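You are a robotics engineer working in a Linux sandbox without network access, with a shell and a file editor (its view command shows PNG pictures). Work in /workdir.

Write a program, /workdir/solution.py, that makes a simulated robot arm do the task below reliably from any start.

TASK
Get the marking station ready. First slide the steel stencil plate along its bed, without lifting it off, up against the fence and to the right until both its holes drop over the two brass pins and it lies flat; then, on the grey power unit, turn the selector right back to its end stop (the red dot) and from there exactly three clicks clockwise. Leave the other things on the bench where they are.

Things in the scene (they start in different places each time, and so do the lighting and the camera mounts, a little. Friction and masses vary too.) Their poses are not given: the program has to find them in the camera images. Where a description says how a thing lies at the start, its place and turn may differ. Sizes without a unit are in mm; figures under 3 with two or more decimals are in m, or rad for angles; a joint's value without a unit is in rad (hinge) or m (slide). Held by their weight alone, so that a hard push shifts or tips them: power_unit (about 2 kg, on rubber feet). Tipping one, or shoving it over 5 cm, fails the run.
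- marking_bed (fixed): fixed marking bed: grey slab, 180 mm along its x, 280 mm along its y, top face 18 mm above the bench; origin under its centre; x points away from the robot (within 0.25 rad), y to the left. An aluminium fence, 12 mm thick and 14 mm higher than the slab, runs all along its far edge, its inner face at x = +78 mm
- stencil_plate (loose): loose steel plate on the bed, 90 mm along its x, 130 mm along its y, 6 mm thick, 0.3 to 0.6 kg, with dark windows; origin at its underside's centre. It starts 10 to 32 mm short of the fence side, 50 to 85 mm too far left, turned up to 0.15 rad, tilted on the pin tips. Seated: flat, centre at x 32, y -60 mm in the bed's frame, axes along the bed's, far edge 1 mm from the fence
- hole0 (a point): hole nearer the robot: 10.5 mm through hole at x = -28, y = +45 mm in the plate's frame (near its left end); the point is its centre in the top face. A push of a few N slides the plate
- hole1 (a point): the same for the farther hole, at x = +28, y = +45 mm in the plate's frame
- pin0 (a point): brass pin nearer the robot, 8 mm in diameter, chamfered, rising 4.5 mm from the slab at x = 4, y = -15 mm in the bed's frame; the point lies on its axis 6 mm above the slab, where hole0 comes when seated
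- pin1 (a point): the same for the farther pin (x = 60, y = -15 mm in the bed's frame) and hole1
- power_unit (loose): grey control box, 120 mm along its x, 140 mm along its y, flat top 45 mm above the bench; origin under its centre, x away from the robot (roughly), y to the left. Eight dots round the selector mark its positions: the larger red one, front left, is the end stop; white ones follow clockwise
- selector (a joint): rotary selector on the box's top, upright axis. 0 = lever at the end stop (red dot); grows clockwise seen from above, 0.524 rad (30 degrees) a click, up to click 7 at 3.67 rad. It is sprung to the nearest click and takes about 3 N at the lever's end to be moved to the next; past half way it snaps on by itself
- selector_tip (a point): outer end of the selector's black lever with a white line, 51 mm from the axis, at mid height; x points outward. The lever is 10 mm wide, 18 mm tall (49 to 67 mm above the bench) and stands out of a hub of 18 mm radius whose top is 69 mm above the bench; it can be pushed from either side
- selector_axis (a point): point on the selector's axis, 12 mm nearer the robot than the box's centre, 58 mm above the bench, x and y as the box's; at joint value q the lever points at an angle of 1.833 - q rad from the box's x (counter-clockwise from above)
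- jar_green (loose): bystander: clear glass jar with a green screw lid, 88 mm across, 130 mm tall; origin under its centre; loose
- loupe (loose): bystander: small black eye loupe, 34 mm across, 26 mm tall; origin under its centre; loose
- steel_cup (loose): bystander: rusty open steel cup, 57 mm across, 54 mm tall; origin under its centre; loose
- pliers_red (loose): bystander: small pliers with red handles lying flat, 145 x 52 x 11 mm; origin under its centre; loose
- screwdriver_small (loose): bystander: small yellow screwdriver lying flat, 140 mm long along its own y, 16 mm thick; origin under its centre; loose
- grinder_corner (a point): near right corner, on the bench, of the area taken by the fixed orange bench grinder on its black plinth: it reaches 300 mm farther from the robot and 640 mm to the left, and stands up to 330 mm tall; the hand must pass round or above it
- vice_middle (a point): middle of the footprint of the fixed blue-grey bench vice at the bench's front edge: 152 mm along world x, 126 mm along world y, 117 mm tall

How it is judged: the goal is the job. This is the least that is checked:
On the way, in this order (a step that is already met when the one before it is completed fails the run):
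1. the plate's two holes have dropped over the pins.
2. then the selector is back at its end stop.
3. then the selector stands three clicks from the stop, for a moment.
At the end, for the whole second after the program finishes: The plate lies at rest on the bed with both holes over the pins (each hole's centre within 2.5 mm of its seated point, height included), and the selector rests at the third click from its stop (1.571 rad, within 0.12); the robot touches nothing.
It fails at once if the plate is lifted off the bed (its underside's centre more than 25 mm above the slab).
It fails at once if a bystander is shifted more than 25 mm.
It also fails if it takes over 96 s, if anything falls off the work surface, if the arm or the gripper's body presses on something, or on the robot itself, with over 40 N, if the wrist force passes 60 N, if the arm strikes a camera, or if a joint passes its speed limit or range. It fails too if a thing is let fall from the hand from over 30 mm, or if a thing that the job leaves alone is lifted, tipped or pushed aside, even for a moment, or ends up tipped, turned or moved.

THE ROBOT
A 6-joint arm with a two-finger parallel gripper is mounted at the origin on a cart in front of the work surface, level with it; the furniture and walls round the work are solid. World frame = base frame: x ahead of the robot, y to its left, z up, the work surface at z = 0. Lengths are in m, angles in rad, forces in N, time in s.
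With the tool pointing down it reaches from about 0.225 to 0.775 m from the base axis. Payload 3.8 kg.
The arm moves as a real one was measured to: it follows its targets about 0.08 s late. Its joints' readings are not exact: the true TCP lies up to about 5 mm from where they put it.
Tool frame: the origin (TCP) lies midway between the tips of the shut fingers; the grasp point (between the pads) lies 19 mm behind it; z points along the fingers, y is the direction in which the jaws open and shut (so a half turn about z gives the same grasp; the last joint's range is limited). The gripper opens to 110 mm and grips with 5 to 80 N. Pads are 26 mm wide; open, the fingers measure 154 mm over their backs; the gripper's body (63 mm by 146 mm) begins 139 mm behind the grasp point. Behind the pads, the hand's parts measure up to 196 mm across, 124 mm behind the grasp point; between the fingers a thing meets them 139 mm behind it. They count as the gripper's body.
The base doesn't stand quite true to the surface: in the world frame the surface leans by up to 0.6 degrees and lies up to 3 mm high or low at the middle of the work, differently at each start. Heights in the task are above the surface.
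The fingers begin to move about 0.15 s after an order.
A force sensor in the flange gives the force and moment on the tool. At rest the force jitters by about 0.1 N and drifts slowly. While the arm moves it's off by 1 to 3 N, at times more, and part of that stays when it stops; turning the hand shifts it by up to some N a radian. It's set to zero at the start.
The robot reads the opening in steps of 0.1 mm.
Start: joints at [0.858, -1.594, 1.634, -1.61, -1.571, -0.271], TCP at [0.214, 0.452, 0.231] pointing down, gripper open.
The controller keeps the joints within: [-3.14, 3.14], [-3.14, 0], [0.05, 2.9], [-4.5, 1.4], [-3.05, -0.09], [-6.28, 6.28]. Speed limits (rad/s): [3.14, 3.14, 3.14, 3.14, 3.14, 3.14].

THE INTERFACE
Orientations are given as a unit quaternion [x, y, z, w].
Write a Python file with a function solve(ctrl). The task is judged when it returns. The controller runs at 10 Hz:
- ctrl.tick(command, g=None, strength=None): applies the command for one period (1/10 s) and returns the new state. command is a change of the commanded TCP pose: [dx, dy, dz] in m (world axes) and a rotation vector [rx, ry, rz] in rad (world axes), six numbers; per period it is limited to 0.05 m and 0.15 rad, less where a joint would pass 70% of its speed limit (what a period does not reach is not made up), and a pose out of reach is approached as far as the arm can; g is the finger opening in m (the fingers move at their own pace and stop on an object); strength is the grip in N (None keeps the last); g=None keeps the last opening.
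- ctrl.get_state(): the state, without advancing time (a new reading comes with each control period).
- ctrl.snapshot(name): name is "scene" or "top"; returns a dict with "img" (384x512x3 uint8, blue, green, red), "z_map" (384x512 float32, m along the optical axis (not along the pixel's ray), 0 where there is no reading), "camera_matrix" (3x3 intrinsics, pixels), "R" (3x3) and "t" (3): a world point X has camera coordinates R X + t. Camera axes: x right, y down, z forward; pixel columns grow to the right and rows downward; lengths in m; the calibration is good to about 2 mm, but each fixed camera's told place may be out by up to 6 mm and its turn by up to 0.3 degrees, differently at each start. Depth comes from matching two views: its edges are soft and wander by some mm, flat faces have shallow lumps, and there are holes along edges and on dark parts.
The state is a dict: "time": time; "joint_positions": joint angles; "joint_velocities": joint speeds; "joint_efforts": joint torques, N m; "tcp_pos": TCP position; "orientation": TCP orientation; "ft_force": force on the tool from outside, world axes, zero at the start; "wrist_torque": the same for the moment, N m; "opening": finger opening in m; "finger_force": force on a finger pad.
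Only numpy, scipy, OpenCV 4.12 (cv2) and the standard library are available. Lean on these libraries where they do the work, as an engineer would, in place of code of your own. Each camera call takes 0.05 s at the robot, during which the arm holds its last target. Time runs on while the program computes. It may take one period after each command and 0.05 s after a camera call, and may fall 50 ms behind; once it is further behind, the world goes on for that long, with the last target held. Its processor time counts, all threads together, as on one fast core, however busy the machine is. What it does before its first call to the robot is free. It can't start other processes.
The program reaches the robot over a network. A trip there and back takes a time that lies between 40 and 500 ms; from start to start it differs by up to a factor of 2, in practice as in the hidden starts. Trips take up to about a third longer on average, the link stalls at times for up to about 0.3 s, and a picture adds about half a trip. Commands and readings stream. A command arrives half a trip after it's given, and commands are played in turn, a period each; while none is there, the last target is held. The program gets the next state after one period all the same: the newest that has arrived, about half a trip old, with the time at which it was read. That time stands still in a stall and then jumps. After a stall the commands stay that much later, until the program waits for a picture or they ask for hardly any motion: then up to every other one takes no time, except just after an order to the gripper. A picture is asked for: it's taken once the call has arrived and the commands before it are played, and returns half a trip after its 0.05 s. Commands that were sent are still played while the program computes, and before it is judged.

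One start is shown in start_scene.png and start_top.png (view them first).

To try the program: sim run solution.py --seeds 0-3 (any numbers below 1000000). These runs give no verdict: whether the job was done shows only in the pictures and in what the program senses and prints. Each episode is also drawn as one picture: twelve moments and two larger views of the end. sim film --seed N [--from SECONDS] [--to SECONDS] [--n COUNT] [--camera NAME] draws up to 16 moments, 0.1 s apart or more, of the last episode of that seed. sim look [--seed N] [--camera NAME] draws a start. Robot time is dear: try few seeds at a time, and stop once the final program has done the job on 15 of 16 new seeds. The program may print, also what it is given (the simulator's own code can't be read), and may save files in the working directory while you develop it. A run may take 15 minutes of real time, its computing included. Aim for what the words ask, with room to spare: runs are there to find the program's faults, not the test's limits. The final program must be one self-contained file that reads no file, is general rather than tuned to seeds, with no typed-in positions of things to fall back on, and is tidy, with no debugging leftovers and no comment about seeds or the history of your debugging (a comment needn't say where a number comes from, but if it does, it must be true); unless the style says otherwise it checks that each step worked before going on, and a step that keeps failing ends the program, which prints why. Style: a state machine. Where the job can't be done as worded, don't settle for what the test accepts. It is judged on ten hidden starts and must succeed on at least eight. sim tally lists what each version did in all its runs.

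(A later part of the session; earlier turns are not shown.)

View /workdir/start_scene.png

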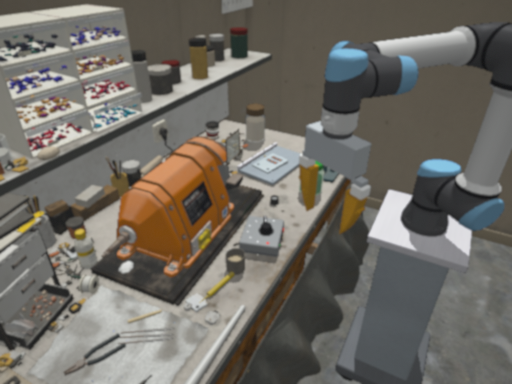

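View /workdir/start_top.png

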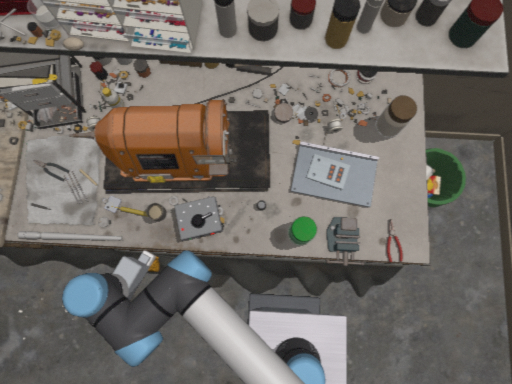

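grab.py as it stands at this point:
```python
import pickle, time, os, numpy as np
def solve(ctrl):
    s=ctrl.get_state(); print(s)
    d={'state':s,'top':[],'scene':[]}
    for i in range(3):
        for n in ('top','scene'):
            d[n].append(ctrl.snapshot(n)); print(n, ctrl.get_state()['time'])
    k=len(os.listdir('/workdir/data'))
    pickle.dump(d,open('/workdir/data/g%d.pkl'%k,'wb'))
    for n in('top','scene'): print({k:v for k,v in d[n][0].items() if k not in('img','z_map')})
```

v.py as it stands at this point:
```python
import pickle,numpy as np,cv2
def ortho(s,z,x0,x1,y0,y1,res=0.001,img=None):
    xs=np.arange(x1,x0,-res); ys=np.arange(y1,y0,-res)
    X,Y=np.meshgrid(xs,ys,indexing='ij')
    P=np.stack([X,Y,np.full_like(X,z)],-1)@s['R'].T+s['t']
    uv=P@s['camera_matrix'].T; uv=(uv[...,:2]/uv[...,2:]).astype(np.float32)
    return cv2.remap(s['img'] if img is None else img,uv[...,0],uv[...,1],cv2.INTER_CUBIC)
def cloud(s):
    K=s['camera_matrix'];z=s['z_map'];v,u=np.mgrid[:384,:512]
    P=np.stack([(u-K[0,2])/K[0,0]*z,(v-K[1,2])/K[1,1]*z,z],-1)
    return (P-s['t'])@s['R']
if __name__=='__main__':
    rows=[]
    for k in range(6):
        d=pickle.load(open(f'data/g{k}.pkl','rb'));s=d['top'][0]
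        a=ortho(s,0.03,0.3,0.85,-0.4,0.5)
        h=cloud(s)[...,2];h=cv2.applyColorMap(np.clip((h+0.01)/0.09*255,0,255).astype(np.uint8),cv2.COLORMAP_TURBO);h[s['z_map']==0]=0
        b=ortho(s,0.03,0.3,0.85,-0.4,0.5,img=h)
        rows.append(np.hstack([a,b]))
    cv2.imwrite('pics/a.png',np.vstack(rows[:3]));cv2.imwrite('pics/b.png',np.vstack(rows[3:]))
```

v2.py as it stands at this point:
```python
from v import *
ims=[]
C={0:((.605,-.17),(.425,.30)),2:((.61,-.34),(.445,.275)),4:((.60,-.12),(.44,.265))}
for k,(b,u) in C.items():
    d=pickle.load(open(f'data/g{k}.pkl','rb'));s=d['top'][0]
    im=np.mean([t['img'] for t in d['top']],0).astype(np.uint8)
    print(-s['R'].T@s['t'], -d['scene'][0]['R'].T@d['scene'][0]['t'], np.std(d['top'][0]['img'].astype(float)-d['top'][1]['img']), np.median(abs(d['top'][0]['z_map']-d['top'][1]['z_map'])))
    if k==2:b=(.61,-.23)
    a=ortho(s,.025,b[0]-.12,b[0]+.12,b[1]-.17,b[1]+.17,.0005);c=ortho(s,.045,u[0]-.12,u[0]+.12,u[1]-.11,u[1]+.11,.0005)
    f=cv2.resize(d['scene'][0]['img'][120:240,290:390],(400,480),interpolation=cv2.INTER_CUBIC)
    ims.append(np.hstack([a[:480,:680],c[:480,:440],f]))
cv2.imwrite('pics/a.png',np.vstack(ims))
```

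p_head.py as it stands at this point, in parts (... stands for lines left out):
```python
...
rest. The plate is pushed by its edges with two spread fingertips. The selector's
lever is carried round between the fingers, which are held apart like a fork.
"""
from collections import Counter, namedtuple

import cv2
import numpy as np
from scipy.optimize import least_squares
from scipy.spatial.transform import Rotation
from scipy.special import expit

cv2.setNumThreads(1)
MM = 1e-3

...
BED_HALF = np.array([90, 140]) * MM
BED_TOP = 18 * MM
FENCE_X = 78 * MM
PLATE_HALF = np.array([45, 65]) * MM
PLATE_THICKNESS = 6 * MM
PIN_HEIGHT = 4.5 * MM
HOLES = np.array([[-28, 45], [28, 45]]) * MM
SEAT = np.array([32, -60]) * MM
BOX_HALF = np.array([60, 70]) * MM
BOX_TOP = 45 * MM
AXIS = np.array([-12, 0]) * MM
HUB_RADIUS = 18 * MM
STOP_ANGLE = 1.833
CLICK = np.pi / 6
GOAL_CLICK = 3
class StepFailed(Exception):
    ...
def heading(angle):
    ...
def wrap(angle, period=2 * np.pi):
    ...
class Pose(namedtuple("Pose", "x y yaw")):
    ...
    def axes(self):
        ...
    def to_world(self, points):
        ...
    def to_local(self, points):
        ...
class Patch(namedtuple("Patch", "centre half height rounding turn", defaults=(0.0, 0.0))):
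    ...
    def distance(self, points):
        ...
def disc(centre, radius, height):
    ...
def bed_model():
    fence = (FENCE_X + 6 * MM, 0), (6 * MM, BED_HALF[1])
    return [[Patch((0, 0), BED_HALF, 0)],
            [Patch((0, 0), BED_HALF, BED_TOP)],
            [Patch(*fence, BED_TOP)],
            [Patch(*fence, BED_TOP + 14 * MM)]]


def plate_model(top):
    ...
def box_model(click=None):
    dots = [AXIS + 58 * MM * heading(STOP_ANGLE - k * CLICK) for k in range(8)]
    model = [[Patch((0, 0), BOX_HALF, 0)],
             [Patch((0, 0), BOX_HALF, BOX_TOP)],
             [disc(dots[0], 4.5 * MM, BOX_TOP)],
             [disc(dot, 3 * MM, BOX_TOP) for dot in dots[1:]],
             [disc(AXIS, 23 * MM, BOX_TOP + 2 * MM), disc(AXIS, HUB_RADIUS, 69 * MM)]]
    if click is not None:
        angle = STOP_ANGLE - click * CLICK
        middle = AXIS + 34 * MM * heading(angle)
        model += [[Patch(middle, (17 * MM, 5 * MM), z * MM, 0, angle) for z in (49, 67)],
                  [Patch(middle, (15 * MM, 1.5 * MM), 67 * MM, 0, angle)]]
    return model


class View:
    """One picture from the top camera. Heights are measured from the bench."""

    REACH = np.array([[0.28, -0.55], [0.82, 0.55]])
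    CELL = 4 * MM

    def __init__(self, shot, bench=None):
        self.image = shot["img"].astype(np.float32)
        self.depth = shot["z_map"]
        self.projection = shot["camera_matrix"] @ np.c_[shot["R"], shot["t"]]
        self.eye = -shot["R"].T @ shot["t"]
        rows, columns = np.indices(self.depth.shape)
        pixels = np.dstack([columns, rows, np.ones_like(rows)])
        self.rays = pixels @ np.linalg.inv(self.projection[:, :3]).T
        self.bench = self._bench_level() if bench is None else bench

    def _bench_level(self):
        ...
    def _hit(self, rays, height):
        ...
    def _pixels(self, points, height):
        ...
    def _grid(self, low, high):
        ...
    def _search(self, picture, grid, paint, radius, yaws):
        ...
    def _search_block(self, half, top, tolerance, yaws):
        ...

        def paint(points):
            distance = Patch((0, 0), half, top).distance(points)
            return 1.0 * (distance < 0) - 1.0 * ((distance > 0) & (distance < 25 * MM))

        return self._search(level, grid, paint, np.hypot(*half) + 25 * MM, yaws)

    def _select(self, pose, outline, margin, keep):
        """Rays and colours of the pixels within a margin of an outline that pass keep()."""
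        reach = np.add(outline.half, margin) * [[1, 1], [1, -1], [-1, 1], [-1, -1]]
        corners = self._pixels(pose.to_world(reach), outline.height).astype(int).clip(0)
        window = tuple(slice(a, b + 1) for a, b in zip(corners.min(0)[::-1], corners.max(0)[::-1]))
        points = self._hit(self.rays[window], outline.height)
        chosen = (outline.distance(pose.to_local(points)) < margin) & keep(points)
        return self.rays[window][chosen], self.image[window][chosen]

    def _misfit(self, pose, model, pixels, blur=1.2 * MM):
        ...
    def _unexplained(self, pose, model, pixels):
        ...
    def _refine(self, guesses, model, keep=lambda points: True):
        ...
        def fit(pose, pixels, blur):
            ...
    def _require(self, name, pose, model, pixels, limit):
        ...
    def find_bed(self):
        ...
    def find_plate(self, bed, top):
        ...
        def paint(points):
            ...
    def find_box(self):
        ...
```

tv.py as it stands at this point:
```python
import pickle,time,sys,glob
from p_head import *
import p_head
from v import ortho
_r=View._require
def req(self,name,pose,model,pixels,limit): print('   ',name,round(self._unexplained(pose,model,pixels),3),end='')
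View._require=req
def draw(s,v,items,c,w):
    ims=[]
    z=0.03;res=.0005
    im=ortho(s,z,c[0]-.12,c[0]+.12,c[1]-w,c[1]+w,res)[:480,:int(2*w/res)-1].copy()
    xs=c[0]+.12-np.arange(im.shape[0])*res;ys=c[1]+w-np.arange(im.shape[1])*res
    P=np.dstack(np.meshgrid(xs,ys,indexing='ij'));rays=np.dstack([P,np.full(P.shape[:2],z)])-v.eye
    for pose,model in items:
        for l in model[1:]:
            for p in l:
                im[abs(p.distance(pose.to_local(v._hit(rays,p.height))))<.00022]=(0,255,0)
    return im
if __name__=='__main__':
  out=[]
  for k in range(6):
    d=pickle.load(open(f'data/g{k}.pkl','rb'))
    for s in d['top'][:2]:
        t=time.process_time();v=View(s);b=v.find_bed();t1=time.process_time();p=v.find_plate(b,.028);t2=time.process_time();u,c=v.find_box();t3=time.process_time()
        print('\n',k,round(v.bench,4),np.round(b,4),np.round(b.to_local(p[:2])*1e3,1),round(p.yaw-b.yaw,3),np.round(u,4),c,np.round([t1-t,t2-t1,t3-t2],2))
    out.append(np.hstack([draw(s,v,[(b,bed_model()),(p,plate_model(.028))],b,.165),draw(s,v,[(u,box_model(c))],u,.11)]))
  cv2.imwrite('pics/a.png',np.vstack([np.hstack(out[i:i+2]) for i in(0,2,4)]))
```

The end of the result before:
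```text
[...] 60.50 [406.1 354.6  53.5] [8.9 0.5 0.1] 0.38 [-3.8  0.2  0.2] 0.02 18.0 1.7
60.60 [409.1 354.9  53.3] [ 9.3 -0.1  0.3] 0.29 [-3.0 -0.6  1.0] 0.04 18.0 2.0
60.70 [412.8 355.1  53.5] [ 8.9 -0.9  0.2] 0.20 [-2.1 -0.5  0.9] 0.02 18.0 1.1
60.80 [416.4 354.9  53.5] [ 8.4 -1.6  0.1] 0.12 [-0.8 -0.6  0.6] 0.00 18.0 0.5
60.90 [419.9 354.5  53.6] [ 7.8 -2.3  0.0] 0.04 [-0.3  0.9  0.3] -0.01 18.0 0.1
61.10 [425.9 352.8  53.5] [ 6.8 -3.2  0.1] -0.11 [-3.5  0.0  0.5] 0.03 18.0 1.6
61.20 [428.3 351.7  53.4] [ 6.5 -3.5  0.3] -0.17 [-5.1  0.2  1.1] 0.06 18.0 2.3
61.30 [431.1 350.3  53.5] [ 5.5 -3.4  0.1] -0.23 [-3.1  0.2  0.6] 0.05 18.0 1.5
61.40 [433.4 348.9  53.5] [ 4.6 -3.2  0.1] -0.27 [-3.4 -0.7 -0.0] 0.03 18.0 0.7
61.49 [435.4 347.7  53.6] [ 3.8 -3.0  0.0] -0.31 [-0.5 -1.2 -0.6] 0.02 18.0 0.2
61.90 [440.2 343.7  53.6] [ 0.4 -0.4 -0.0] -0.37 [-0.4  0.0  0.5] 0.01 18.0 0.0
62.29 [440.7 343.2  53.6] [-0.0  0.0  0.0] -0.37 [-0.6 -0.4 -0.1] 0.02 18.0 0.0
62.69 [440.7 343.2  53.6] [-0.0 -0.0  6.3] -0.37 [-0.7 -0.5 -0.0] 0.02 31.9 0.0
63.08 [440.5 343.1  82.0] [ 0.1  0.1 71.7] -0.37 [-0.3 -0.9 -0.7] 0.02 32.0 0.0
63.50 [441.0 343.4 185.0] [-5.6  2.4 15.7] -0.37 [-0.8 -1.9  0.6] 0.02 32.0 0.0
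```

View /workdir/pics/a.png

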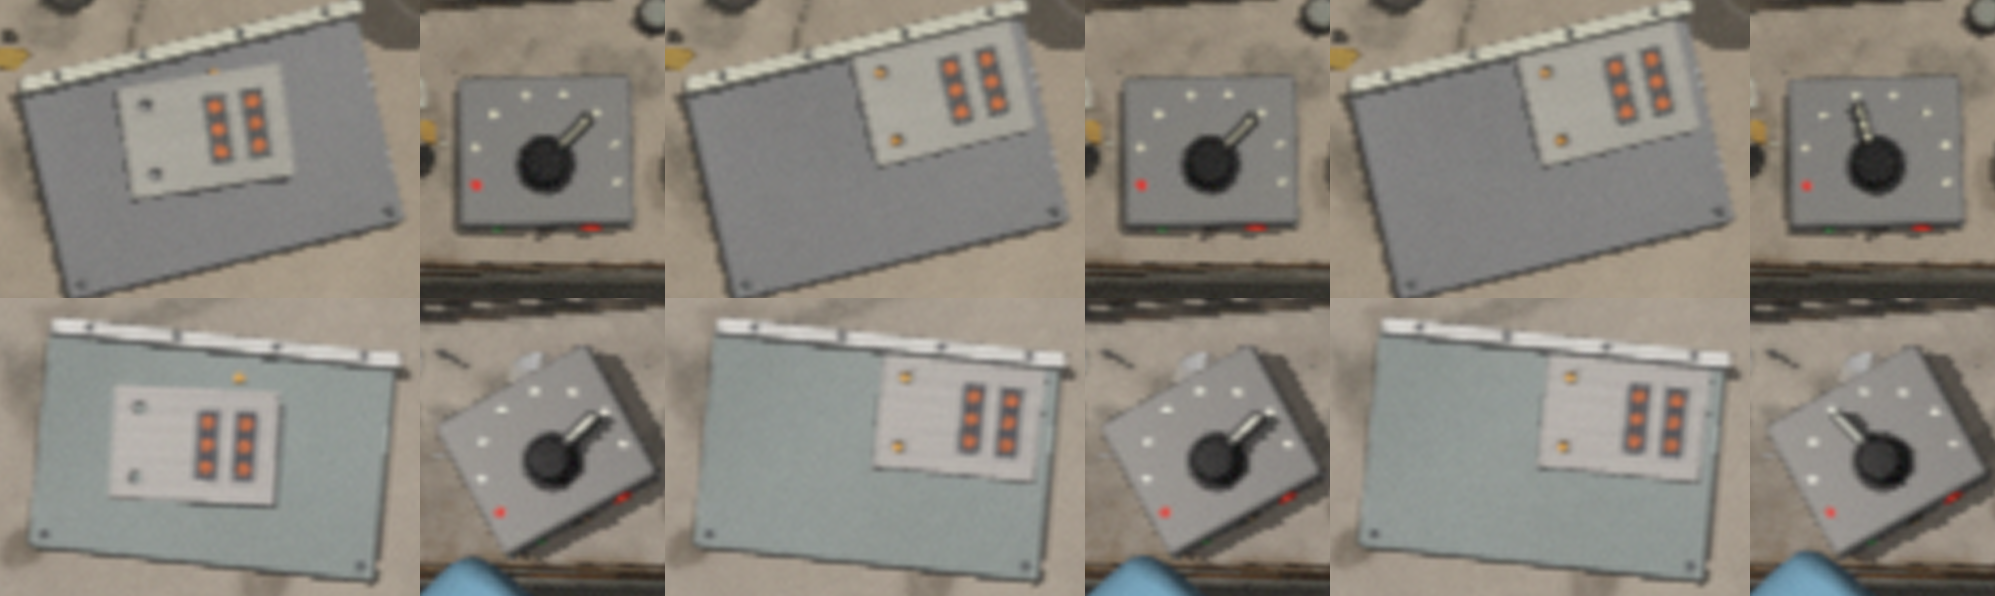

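```bash
cd /workdir; mkdir -p d2; cat > grab.py <<'E'
import pickle, os
def solve(ctrl):
    s=ctrl.snapshot('top'); pickle.dump(s,open('/workdir/d2/%02d.pkl'%len(os.listdir('/workdir/d2')),'wb'))
E
sim run grab.py --seeds 100-129 | tail -1
cat > tv2.py <<'E'
from tv import *
from v import cloud
out=[]
for f in sorted(glob.glob('d2/*')):
    s=pickle.load(open(f,'rb'));v=View(s);b=v.find_bed();p=v.find_plate(b,.0285);u,c=v.find_box()
    px=v._select(u,box_model()[1][0],.007,lambda p:True); e=sorted(v._unexplained(u,box_model(k),px) for k in range(8))
    P=cloud(s);ok=(s['z_map']>0)&(abs(cv2.medianBlur(s['z_map'],5)-s['z_map'])<.01)&(P[...,0]>.3);P=P[ok];P[:,2]-=v.bench
    L=b.to_local(P[:,:2]);pl=b.to_local(p[:2])
    def d(L,c,h,z): return round(np.sort(Patch(c,h,0).distance(L[P[:,2]>z]))[2]*1e3)
    body=d(L,(.031,.05),(.075,.095),.135); fing=d(L,(pl[0]-.075,pl[1]),(.018,.057),.06)
    hub=np.linalg.norm(P[:,:2]-u.to_world(AXIS),axis=1)
    print('\n',f[3:5],np.round(b,3),np.round(pl*1e3),round(p.yaw-b.yaw,2),np.round(u,2),c,'2nd/1st %.2f'%(e[1]/e[0]),'clear body',body,'fing',fing,'hub',round(np.sort(hub[P[:,2]>.09])[2]*1e3),round(np.sort(hub[(P[:,2]>.165)&(P[:,0]>.45)])[2]*1e3),end='')
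    out.append(cv2.resize(np.hstack([draw(s,v,[(b,bed_model()),(p,plate_model(.028))],b,.165),draw(s,v,[(u,box_model(c))],u,.11)]),None,fx=.4,fy=.4,interpolation=cv2.INTER_AREA))
cv2.imwrite('pics/a.png',np.vstack([np.hstack(out[i:i+5]) for i in range(0,30,5)]))
E
OPENBLAS_NUM_THREADS=1 python3 tv2.py | sed 's/power unit/u/; s/  */ /g'
```

View /workdir/pics/a.png

```text
30 run
 bed 0.22 plate 0.041 u 0.144
 00 [ 0.61 -0.158 0.037] [ 9. 11.] 0.1 [0.43 0.24 0.25] 5 2nd/1st 1.41 clear body 116 fing 66 hub 133 164 bed 0.191 plate 0.11 u 0.158
 01 [ 0.611 -0.096 -0.109] [17. 22.] 0.14 [0.43 0.33 0.27] 5 2nd/1st 1.34 clear body 127 fing 72 hub 132 159 bed 0.19 plate 0.042 u 0.22
 02 [ 0.609 -0.12 0.242] [ 2. 13.] 0.15 [ 0.47 0.28 -0.14] 2 2nd/1st 1.12 clear body 125 fing 66 hub 115 116 bed 0.166 plate 0.104 u 0.228
 03 [ 0.626 -0.188 0.036] [22. 25.] -0.01 [0.41 0.2 0.15] 1 2nd/1st 1.25 clear body 98 fing 105 hub 118 186 bed 0.111 plate 0.077 u 0.104
 04 [ 0.591 -0.175 -0.111] [11. 4.] 0.12 [0.43 0.18 0.17] 5 2nd/1st 1.41 clear body 139 fing 62 hub 142 173 bed 0.174 plate 0.092 u 0.111
 05 [ 0.608 -0.096 -0.001] [ 9. -3.] 0.02 [0.44 0.29 0.19] 2 2nd/1st 1.42 clear body 138 fing 54 hub 123 156 bed 0.563 plate 0.144 u 0.207
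 06 [ 0.611 -0.198 -0.031] [ 4. 30.] -0.01 [ 0.44 0.19 -0.51] 4 2nd/1st 1.25 clear body 49 fing 76 hub 132 159 bed 0.227 plate 0.07 u 0.099
 07 [ 0.627 -0.083 0.23 ] [22. -8.] -0.04 [ 0.41 0.26 -0.12] 4 2nd/1st 1.57 clear body 108 fing 109 hub 102 171 bed 0.107 plate 0.061 u 0.127
 08 [ 0.629 -0.118 -0.115] [17. -7.] 0.0 [ 0.44 0.3 -0.03] 5 2nd/1st 1.56 clear body 102 fing 87 hub 151 151 bed 0.168 plate 0.051 u 0.161
 09 [ 0.615 -0.136 -0.078] [13. -3.] 0.01 [0.43 0.28 0.11] 5 2nd/1st 1.30 clear body 111 fing 80 hub 150 150 bed 0.222 plate 0.134 u 0.184
 10 [ 0.619 -0.177 0.093] [11. -4.] 0.13 [0.41 0.2 0.26] 7 2nd/1st 1.33 clear body 95 fing 93 hub 119 185 bed 0.525 plate 0.107 u 0.265
 11 [ 0.593 -0.23 -0.193] [-2. 19.] -0.02 [ 0.43 0.2 -0.38] 2 2nd/1st 1.06 clear body 67 fing 60 hub 128 167 bed 0.169 plate 0.044 u 0.154
 12 [ 0.597 -0.117 0.067] [ 3. 11.] 0.11 [0.42 0.18 0.01] 3 2nd/1st 1.19 clear body 145 fing 48 hub 141 193 bed 0.142 plate 0.056 u 0.119
 13 [ 0.649 -0.103 0.114] [10. 3.] 0.04 [0.46 0.28 0.17] 3 2nd/1st 1.34 clear body 102 fing 106 hub 137 140 bed 0.193 plate 0.041 u 0.147
 14 [ 0.622 -0.18 0.236] [ 5. 18.] 0.07 [ 0.43 0.34 -0.02] 6 2nd/1st 1.54 clear body 87 fing 72 hub 146 146 bed 0.169 plate 0.053 u 0.131
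 15 [ 0.621 -0.137 0.208] [ 5. 25.] 0.03 [0.42 0.32 0.01] 6 2nd/1st 1.50 clear body 114 fing 71 hub 161 161 bed 0.17 plate 0.053 u 0.154
 16 [ 0.626 -0.137 -0.087] [ 7. -9.] -0.11 [0.46 0.19 0.08] 3 2nd/1st 1.21 clear body 100 fing 88 hub 129 143 bed 0.343 plate 0.053 u 0.251
 17 [ 0.593 -0.1 -0.074] [12. 7.] -0.02 [ 0.42 0.38 -0.13] 1 2nd/1st 1.17 clear body 136 fing 57 hub 164 169 bed 0.172 plate 0.063 u 0.275
 18 [ 0.619 -0.208 -0.246] [19. -9.] 0.15 [0.41 0.18 0.15] 4 2nd/1st 1.11 clear body 69 fing 106 hub 112 195 bed 0.088 plate 0.042 u 0.126
 19 [ 0.644 -0.099 -0.226] [ 3. -1.] 0.12 [ 0.43 0.26 -0.21] 3 2nd/1st 1.35 clear body 75 fing 88 hub 155 162 bed 0.123 plate 0.051 u 0.155
 20 [ 0.642 -0.063 0.08 ] [13. 10.] -0.03 [ 0.42 0.21 -0.02] 3 2nd/1st 1.22 clear body 107 fing 105 hub 127 182 bed 0.092 plate 0.046 u 0.568
 21 [ 0.615 -0.133 0.088] [19. -6.] -0.02 [ 0.42 0.22 -0.42] 7 2nd/1st 1.02 clear body 123 fing 90 hub 126 170 bed 0.151 plate 0.044 u 0.134
 22 [ 0.59 -0.068 0.029] [4. 6.] -0.11 [ 0.42 0.24 -0.42] 4 2nd/1st 1.46 clear body 142 fing 51 hub 158 163 bed 0.256 plate 0.113 u 0.199
 23 [ 0.639 -0.082 -0.236] [9. 9.] 0.16 [ 0.43 0.31 -0.24] 4 2nd/1st 1.07 clear body 83 fing 90 hub 152 152 bed 0.198 plate 0.037 u 0.112
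 24 [ 0.594 -0.246 -0.02 ] [4. 8.] -0.12 [0.41 0.17 0.02] 3 2nd/1st 1.34 clear body 93 fing 50 hub 150 193 bed 0.157 plate 0.063 u 0.103
 25 [ 0.603 -0.165 -0.165] [18. 10.] 0.14 [0.46 0.24 0.35] 3 2nd/1st 1.29 clear body 81 fing 65 hub 142 142 bed 0.181 plate 0.046 u 0.132
 26 [ 0.622 -0.156 -0.024] [16. -5.] 0.12 [0.43 0.3 0.57] 5 2nd/1st 1.37 clear body 89 fing 87 hub 117 157 bed 0.214 plate 0.044 u 0.51
 27 [ 0.6 -0.165 -0.012] [22. -3.] -0.05 [0.42 0.31 0.4 ] 7 2nd/1st 1.04 clear body 108 fing 80 hub 158 158 bed 0.217 plate 0.031 u 0.098
 28 [ 0.609 -0.139 0. ] [ 2. 11.] 0.12 [0.43 0.33 0.08] 6 2nd/1st 1.53 clear body 99 fing 69 hub 146 146 bed 0.196 plate 0.093 u 0.159
 29 [ 0.619 -0.165 -0.032] [ 3. -3.] -0.05 [ 0.42 0.27 -0.18] 4 2nd/1st 1.19 clear body 105 fing 77 hub 158 158
```

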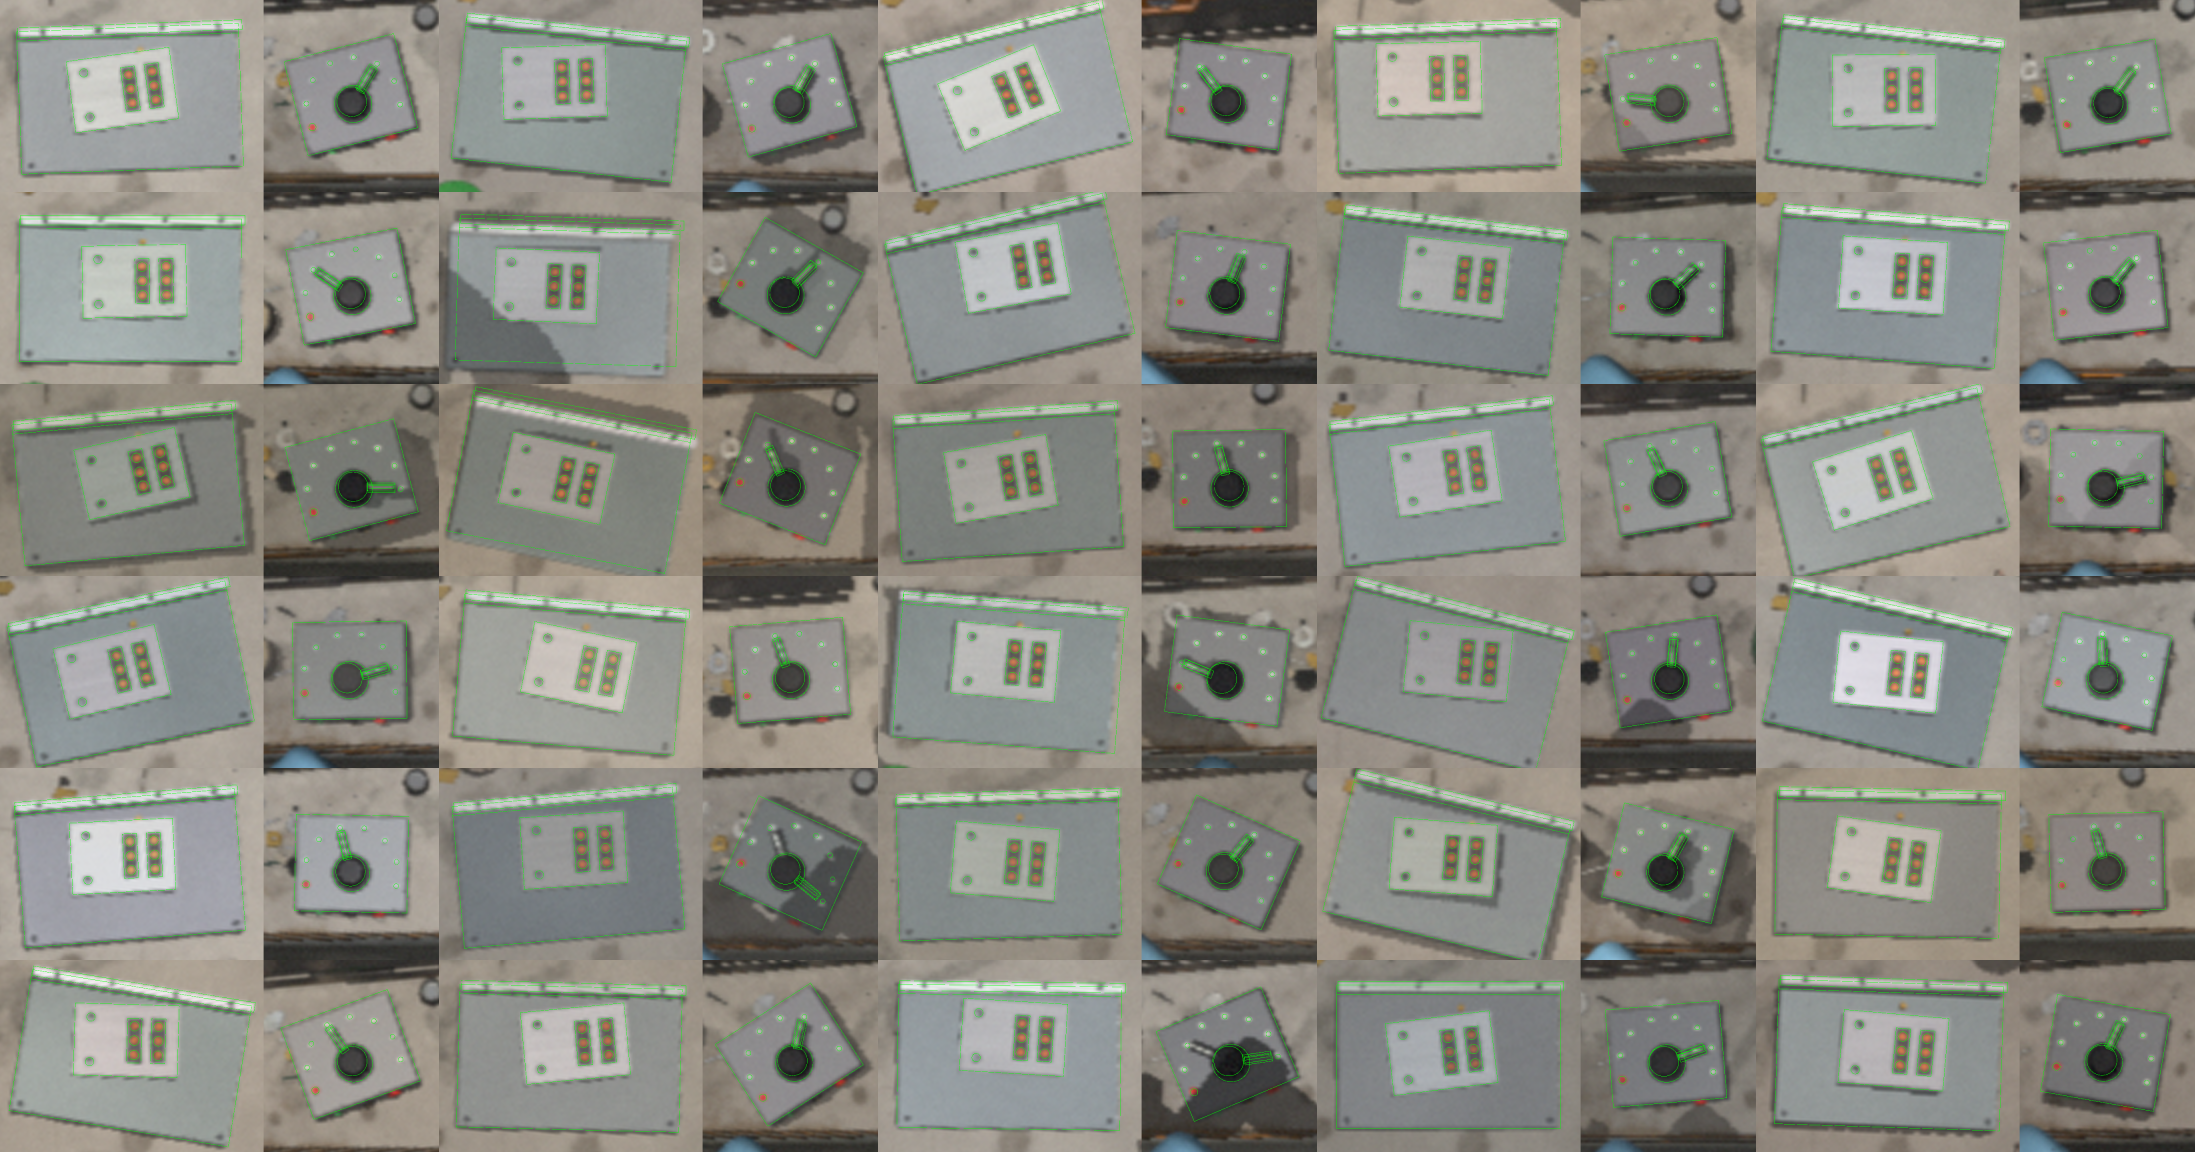

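```bash
cd /workdir; python3 - <<'E'
s=open('p_head.py').read()
s=s.replace('''    return [[Patch((0, 0), BED_HALF, 0)],
            [Patch((0, 0), BED_HALF, BED_TOP)],
            [Patch(*fence, BED_TOP)],
            [Patch(*fence, BED_TOP + 14 * MM)]]
''','''    return [[Patch((0, 0), BED_HALF, 0)],
            [Patch((0, 0), BED_HALF, BED_TOP)],
            [disc((-78 * MM, y * MM), 4 * MM, BED_TOP) for y in (-128, 128)],
            [Patch(*fence, BED_TOP)],
            [Patch(*fence, BED_TOP + 14 * MM)]]
''')
s=s.replace('''    """One picture from the top camera. Heights are measured from the bench."""
''','''    """One picture from the top camera. Heights are measured from the bench.

    Models are fitted to the contrasts between nearby pixels in log brightness,
    which a shadow changes only along its edge.
    """
''')
s=s.replace('self.image = shot["img"].astype(np.float32)','self.image = np.log(shot["img"].astype(np.float32) + 10)')
a=s.index('    def _select(')
s=s[:a]+'''    def _search_bed(self, bed, height, paint, radius, yaws, within):
        """Rough pose, from brightness, of a thing that lies inside a patch of the bed."""
        reach = BED_HALF + 40 * MM
        grid = self._grid(-reach, reach)
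        grey = cv2.remap(self.image.min(-1), self._pixels(bed.to_world(grid), height), None,
                         cv2.INTER_LINEAR)
        detail = (grey - median_filter(grey, size=11)) * (within.distance(grid) < 0)
        found = self._search(detail, grid, paint, radius, yaws)
        return Pose(*bed.to_world(found[:2]), bed.yaw + found.yaw)

    def _sample(self, pose, outline, margin, keep):
        """Pairs of nearby pixels within a margin of an outline that pass keep(points)."""
        reach = np.add(outline.half, margin) * [[1, 1], [1, -1], [-1, 1], [-1, -1]]
        corners = self._pixels(pose.to_world(reach), outline.height).astype(int).clip(0)
        window = tuple(slice(a, b + 1) for a, b in zip(corners.min(0)[::-1], corners.max(0)[::-1]))
        points = self._hit(self.rays[window], outline.height)
        chosen = (outline.distance(pose.to_local(points)) < margin) & keep(points)
        index = np.where(chosen, np.cumsum(chosen).reshape(chosen.shape) - 1, -1)
        pairs = np.array([np.r_[index[2:].ravel(), index[:, 2:].ravel()],
                          np.r_[index[:-2].ravel(), index[:, :-2].ravel()]])
        first, second = pairs[:, pairs.min(0) >= 0]
        colours = self.image[window][chosen]
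        return Sample(self.rays[window][chosen], first, second, colours[first] - colours[second])

    def _misfit(self, pose, model, sample):
        """The contrasts that a model leaves unexplained, its layers given their best colours."""
        uncovered, shares = 1.0, []
        for layer in reversed(model):
            distance = np.min([p.distance(Pose(*pose).to_local(self._hit(sample.rays, p.height)))
                               for p in layer], 0)
            shares.append(uncovered * expit(-distance / self.BLUR))
            uncovered = uncovered - shares[-1]
        shares = np.array(shares)
        steps = shares[:, sample.first] - shares[:, sample.second]
        palette = np.linalg.solve(steps @ steps.T + 1e-3 * np.eye(len(steps)),
                                  steps @ sample.contrasts)
        return (steps.T @ palette - sample.contrasts).ravel()

    def _unexplained(self, pose, model, sample):
        return np.sum(self._misfit(pose, model, sample) ** 2) / np.sum(sample.contrasts ** 2)

    def _refine(self, guesses, model, keep=lambda points: True):
        """Fit a model, whose second layer is its outline, from several guesses. Keeps the best."""
        sample = self._sample(guesses[0], model[1][0], 12 * MM, keep)
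        fits = [least_squares(self._misfit, guess, args=(model, sample), loss="soft_l1",
                              f_scale=0.1, x_scale=(1, 1, 10), ftol=1e-4, max_nfev=15)
                for guess in guesses]
        return Pose(*min(fits, key=lambda fit: fit.cost).x), sample

    def _require(self, name, pose, model, sample):
        left = self._unexplained(pose, model, sample)
        if left > 0.8:
            raise StepFailed(f"the {name} is not clearly seen (misfit {left:.2f})")

    def find_bed(self):
        model = bed_model()
        slab, fence = model[1][0], model[-1][0]
        block = self._search_block(BED_HALF, BED_TOP + 5 * MM, 13 * MM, np.arange(-0.32, 0.33, 0.04))
        # The bright fence gives the turn and the distance better than depth does.
        stripe = self._search_bed(
            block, fence.height, lambda points: fence._replace(centre=(0, 0)).distance(points) < 0,
            BED_HALF[1], np.arange(-0.08, 0.081, 0.016), fence._replace(half=(30 * MM, 160 * MM)))
        rough = Pose(*stripe.to_world(np.negative(fence.centre)), stripe.yaw)
        guesses = [Pose(*rough.to_world((0, dy * MM)), rough.yaw) for dy in (0, -6, 6)]
        pose, sample = self._refine(
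            guesses, model, lambda points: slab.distance(rough.to_local(points)) > -22 * MM)
        self._require("bed", pose, model, sample)
        return pose

    def find_plate(self, bed, top):
        """The plate's pose if its top face is at the given height."""
        model = plate_model(top)

        def paint(points):
            return -1.0 * np.any([window.distance(points) < 0 for window in model[3]], 0)

        rough = self._search_bed(bed, top, paint, PLATE_HALF[1], np.arange(-0.6, 0.61, 0.06),
                                 Patch((-6 * MM, 0), BED_HALF - (10 * MM, 4 * MM), top))
        pose, sample = self._refine(
            [rough], model, lambda points: bed.to_local(points)[..., 0] < FENCE_X - 4 * MM)
        self._require("plate", pose, model, sample)
        return pose

    def find_box(self):
        """The power unit's pose and the click at which its selector stands."""
        rough = self._search_block(BOX_HALF, BOX_TOP + 5 * MM, 16 * MM, np.arange(-0.9, 0.91, 0.06))
        # Depth leaves the turn a little in doubt, and by a quarter turn as the box is nearly square.
        yaws = rough.yaw + np.array([0, -0.1, 0.1, -np.pi / 2, np.pi / 2])
        pose, sample = self._refine([rough._replace(yaw=yaw) for yaw in yaws if abs(yaw) < 1.0],
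                                    box_model())
        click = min(range(8), key=lambda k: self._unexplained(pose, box_model(k), sample))
        pose, sample = self._refine([pose], box_model(click))
        self._require("power unit", pose, box_model(click), sample)
        return pose, click
'''
s=s.replace("    CELL = 4 * MM\n","    CELL = 4 * MM\n    BLUR = 1.2 * MM\n")
s=s.replace("from scipy.optimize","from scipy.ndimage import median_filter\nfrom scipy.optimize")
s=s.replace("class View:",'Sample = namedtuple("Sample", "rays first second contrasts")\n\n\nclass View:')
open('p_head.py','w').write(s)
E
sed -i 's/pixels,limit)/pixels)/' tv.py; sed -i 's/v._select(/v._sample(/' tv2.py
sed -i "s/,'clear body'.*,end='')/,end='')/" tv2.py
export OPENBLAS_NUM_THREADS=1; python3 tv.py;  python3 tv2.py | sed 's/power unit/u/; s/  */ /g'
```

View /workdir/pics/a.png

```text
    bed 0.209    plate 0.115    power unit 0.241
 0 -0.0044 [ 0.6081 -0.1928  0.0521] [ 0.3 18.5] -0.114 [ 0.4273  0.3009 -0.3139] 7 [0.29 0.08 0.32]
    bed 0.212    plate 0.116    power unit 0.243
 0 -0.0046 [ 0.6081 -0.1929  0.0521] [ 0.3 18.4] -0.114 [ 0.4273  0.301  -0.314 ] 7 [0.28 0.08 0.35]
    bed 0.243    plate 0.138    power unit 0.267
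 1 0.0019 [ 0.653  -0.1284  0.2349] [15.3  3.4] -0.085 [0.4193 0.1808 0.0213] 5 [0.31 0.07 0.45]
    bed 0.247    plate 0.141    power unit 0.263
 1 0.0024 [ 0.6529 -0.1283  0.2349] [15.3  3.5] -0.085 [0.4193 0.1808 0.0206] 5 [0.3  0.09 0.53]
    bed 0.247    plate 0.111    power unit 0.28
 2 -0.0001 [ 0.61   -0.2365  0.0951] [ 2.9 -8.4] 0.147 [0.4452 0.2771 0.178 ] 1 [0.35 0.07 0.35]
    bed 0.246    plate 0.114    power unit 0.274
 2 -0.0001 [ 0.6099 -0.2365  0.0947] [ 2.9 -8.4] 0.147 [0.4452 0.2771 0.1781] 1 [0.3  0.08 0.38]
    bed 0.299    plate 0.162    power unit 0.296
 3 -0.0012 [ 0.6013 -0.13   -0.1033] [ 1.4 15.7] 0.05 [0.4299 0.3223 0.4997] 6 [0.24 0.05 0.29]
    bed 0.298    plate 0.161    power unit 0.294
 3 -0.0009 [ 0.6012 -0.13   -0.1028] [ 1.5 15.7] 0.05 [0.4299 0.3223 0.5   ] 6 [0.4  0.07 0.31]
    bed 0.246    plate 0.117    power unit 0.225
 4 0.0057 [ 0.5899 -0.143   0.1376] [14.1 21.9] -0.051 [0.4384 0.265  0.1511] 6 [0.2  0.06 0.24]
    bed 0.244    plate 0.117    power unit 0.224
 4 0.0055 [ 0.59   -0.143   0.1376] [14.1 21.9] -0.051 [0.4384 0.265  0.1526] 6 [0.21 0.06 0.29]
    bed 0.226    plate 0.109    power unit 0.255
 5 -0.0005 [ 0.6004 -0.082   0.0694] [4.8 0. ] -0.132 [ 0.4282  0.3063 -0.3425] 1 [0.18 0.05 0.25]
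    bed 0.247    plate 0.111    power unit 0.252
 5 -0.0001 [ 0.6005 -0.082   0.0702] [4.7 0.1] -0.132 [ 0.4281  0.3063 -0.3433] 1 [0.29 0.06 0.32]
 bed 0.226 plate 0.103 u 0.306
 00 [ 0.61 -0.158 0.037] [ 9. 11.] 0.1 [0.43 0.24 0.25] 5 2nd/1st 1.37 bed 0.192 plate 0.178 u 0.337
 01 [ 0.611 -0.097 -0.111] [17. 23.] 0.14 [0.43 0.33 0.27] 5 2nd/1st 1.35 bed 0.177 plate 0.114 u 0.347
 02 [ 0.609 -0.12 0.241] [ 2. 13.] 0.15 [ 0.47 0.28 -0.14] 2 2nd/1st 1.19 bed 0.191 plate 0.154 u 0.392
 03 [ 0.626 -0.187 0.035] [22. 25.] -0.01 [0.41 0.2 0.15] 1 2nd/1st 1.35 bed 0.147 plate 0.145 u 0.233
 04 [ 0.591 -0.175 -0.111] [11. 3.] 0.12 [0.43 0.18 0.17] 5 2nd/1st 1.60 bed 0.157 plate 0.171 u 0.255
 05 [ 0.608 -0.096 -0.001] [ 9. -3.] 0.02 [0.44 0.29 0.19] 2 2nd/1st 1.37 bed 0.37 plate 0.203 u 0.315
 06 [ 0.6 -0.187 -0.037] [15. 18.] -0.0 [ 0.44 0.19 -0.52] 4 2nd/1st 1.48 bed 0.222 plate 0.155 u 0.254
 07 [ 0.627 -0.082 0.23 ] [22. -8.] -0.05 [ 0.41 0.26 -0.12] 4 2nd/1st 1.37 bed 0.163 plate 0.135 u 0.272
 08 [ 0.629 -0.118 -0.115] [17. -7.] 0.0 [ 0.44 0.3 -0.03] 5 2nd/1st 1.73 bed 0.223 plate 0.109 u 0.272
 09 [ 0.616 -0.136 -0.078] [13. -3.] 0.01 [0.43 0.28 0.11] 5 2nd/1st 1.55 bed 0.276 plate 0.228 u 0.291
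 10 [ 0.618 -0.179 0.092] [12. -2.] 0.13 [0.41 0.2 0.26] 7 2nd/1st 1.51 bed 0.289 plate 0.19 u 0.389
 11 [ 0.583 -0.232 -0.195] [ 8. 22.] -0.02 [ 0.43 0.2 -0.37] 2 2nd/1st 1.22 bed 0.229 plate 0.106 u 0.228
 12 [ 0.597 -0.117 0.066] [ 3. 11.] 0.11 [0.42 0.18 0.01] 3 2nd/1st 1.34 bed 0.175 plate 0.105 u 0.223
 13 [ 0.649 -0.103 0.114] [10. 3.] 0.04 [0.46 0.28 0.17] 3 2nd/1st 1.38 bed 0.187 plate 0.102 u 0.307
 14 [ 0.622 -0.18 0.235] [ 5. 18.] 0.07 [ 0.43 0.34 -0.02] 6 2nd/1st 1.62 bed 0.204 plate 0.119 u 0.203
 15 [ 0.621 -0.137 0.208] [ 5. 25.] 0.03 [0.42 0.32 0.01] 6 2nd/1st 1.74 bed 0.169 plate 0.108 u 0.257
 16 [ 0.626 -0.137 -0.088] [ 7. -9.] -0.12 [0.46 0.19 0.08] 3 2nd/1st 1.25 bed 0.386 plate 0.115 u 0.324
 17 [ 0.594 -0.094 -0.073] [12. -0.] -0.02 [ 0.42 0.38 -0.13] 1 2nd/1st 1.42 bed 0.147 plate 0.115 u 0.338
 18 [ 0.619 -0.208 -0.247] [ 19. -10.] 0.15 [0.41 0.18 0.16] 4 2nd/1st 1.25 bed 0.149 plate 0.106 u 0.28
 19 [ 0.644 -0.099 -0.226] [ 3. -1.] 0.12 [ 0.43 0.26 -0.21] 3 2nd/1st 1.27 bed 0.154 plate 0.133 u 0.354
 20 [ 0.642 -0.063 0.08 ] [13. 10.] -0.03 [ 0.42 0.21 -0.02] 3 2nd/1st 1.13 bed 0.189 plate 0.088 u 0.518
 21 [ 0.615 -0.134 0.087] [19. -5.] -0.02 [ 0.42 0.22 -0.48] 2 2nd/1st 1.18 bed 0.195 plate 0.1 u 0.258
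 22 [ 0.59 -0.068 0.028] [4. 6.] -0.11 [ 0.42 0.24 -0.42] 4 2nd/1st 1.67 bed 0.265 plate 0.177 u 0.277
 23 [ 0.638 -0.084 -0.237] [ 9. 10.] 0.16 [ 0.43 0.31 -0.24] 4 2nd/1st 1.41 bed 0.229 plate 0.103 u 0.205
 24 [ 0.594 -0.246 -0.021] [4. 7.] -0.12 [0.41 0.17 0.02] 3 2nd/1st 1.39 bed 0.196 plate 0.123 u 0.277
 25 [ 0.603 -0.166 -0.165] [19. 11.] 0.13 [0.46 0.24 0.35] 3 2nd/1st 1.19 bed 0.207 plate 0.117 u 0.302
 26 [ 0.622 -0.156 -0.024] [16. -4.] 0.12 [0.43 0.3 0.57] 5 2nd/1st 1.35 bed 0.291 plate 0.096 u 0.487
 27 [ 0.6 -0.165 -0.013] [22. -3.] -0.05 [0.42 0.32 0.4 ] 2 2nd/1st 1.19 bed 0.243 plate 0.089 u 0.199
 28 [ 0.609 -0.139 0. ] [ 2. 11.] 0.12 [0.43 0.33 0.08] 6 2nd/1st 1.93 bed 0.179 plate 0.161 u 0.284
 29 [ 0.619 -0.164 -0.037] [ 3. -3.] -0.05 [ 0.42 0.27 -0.18] 4 2nd/1st 1.36
```

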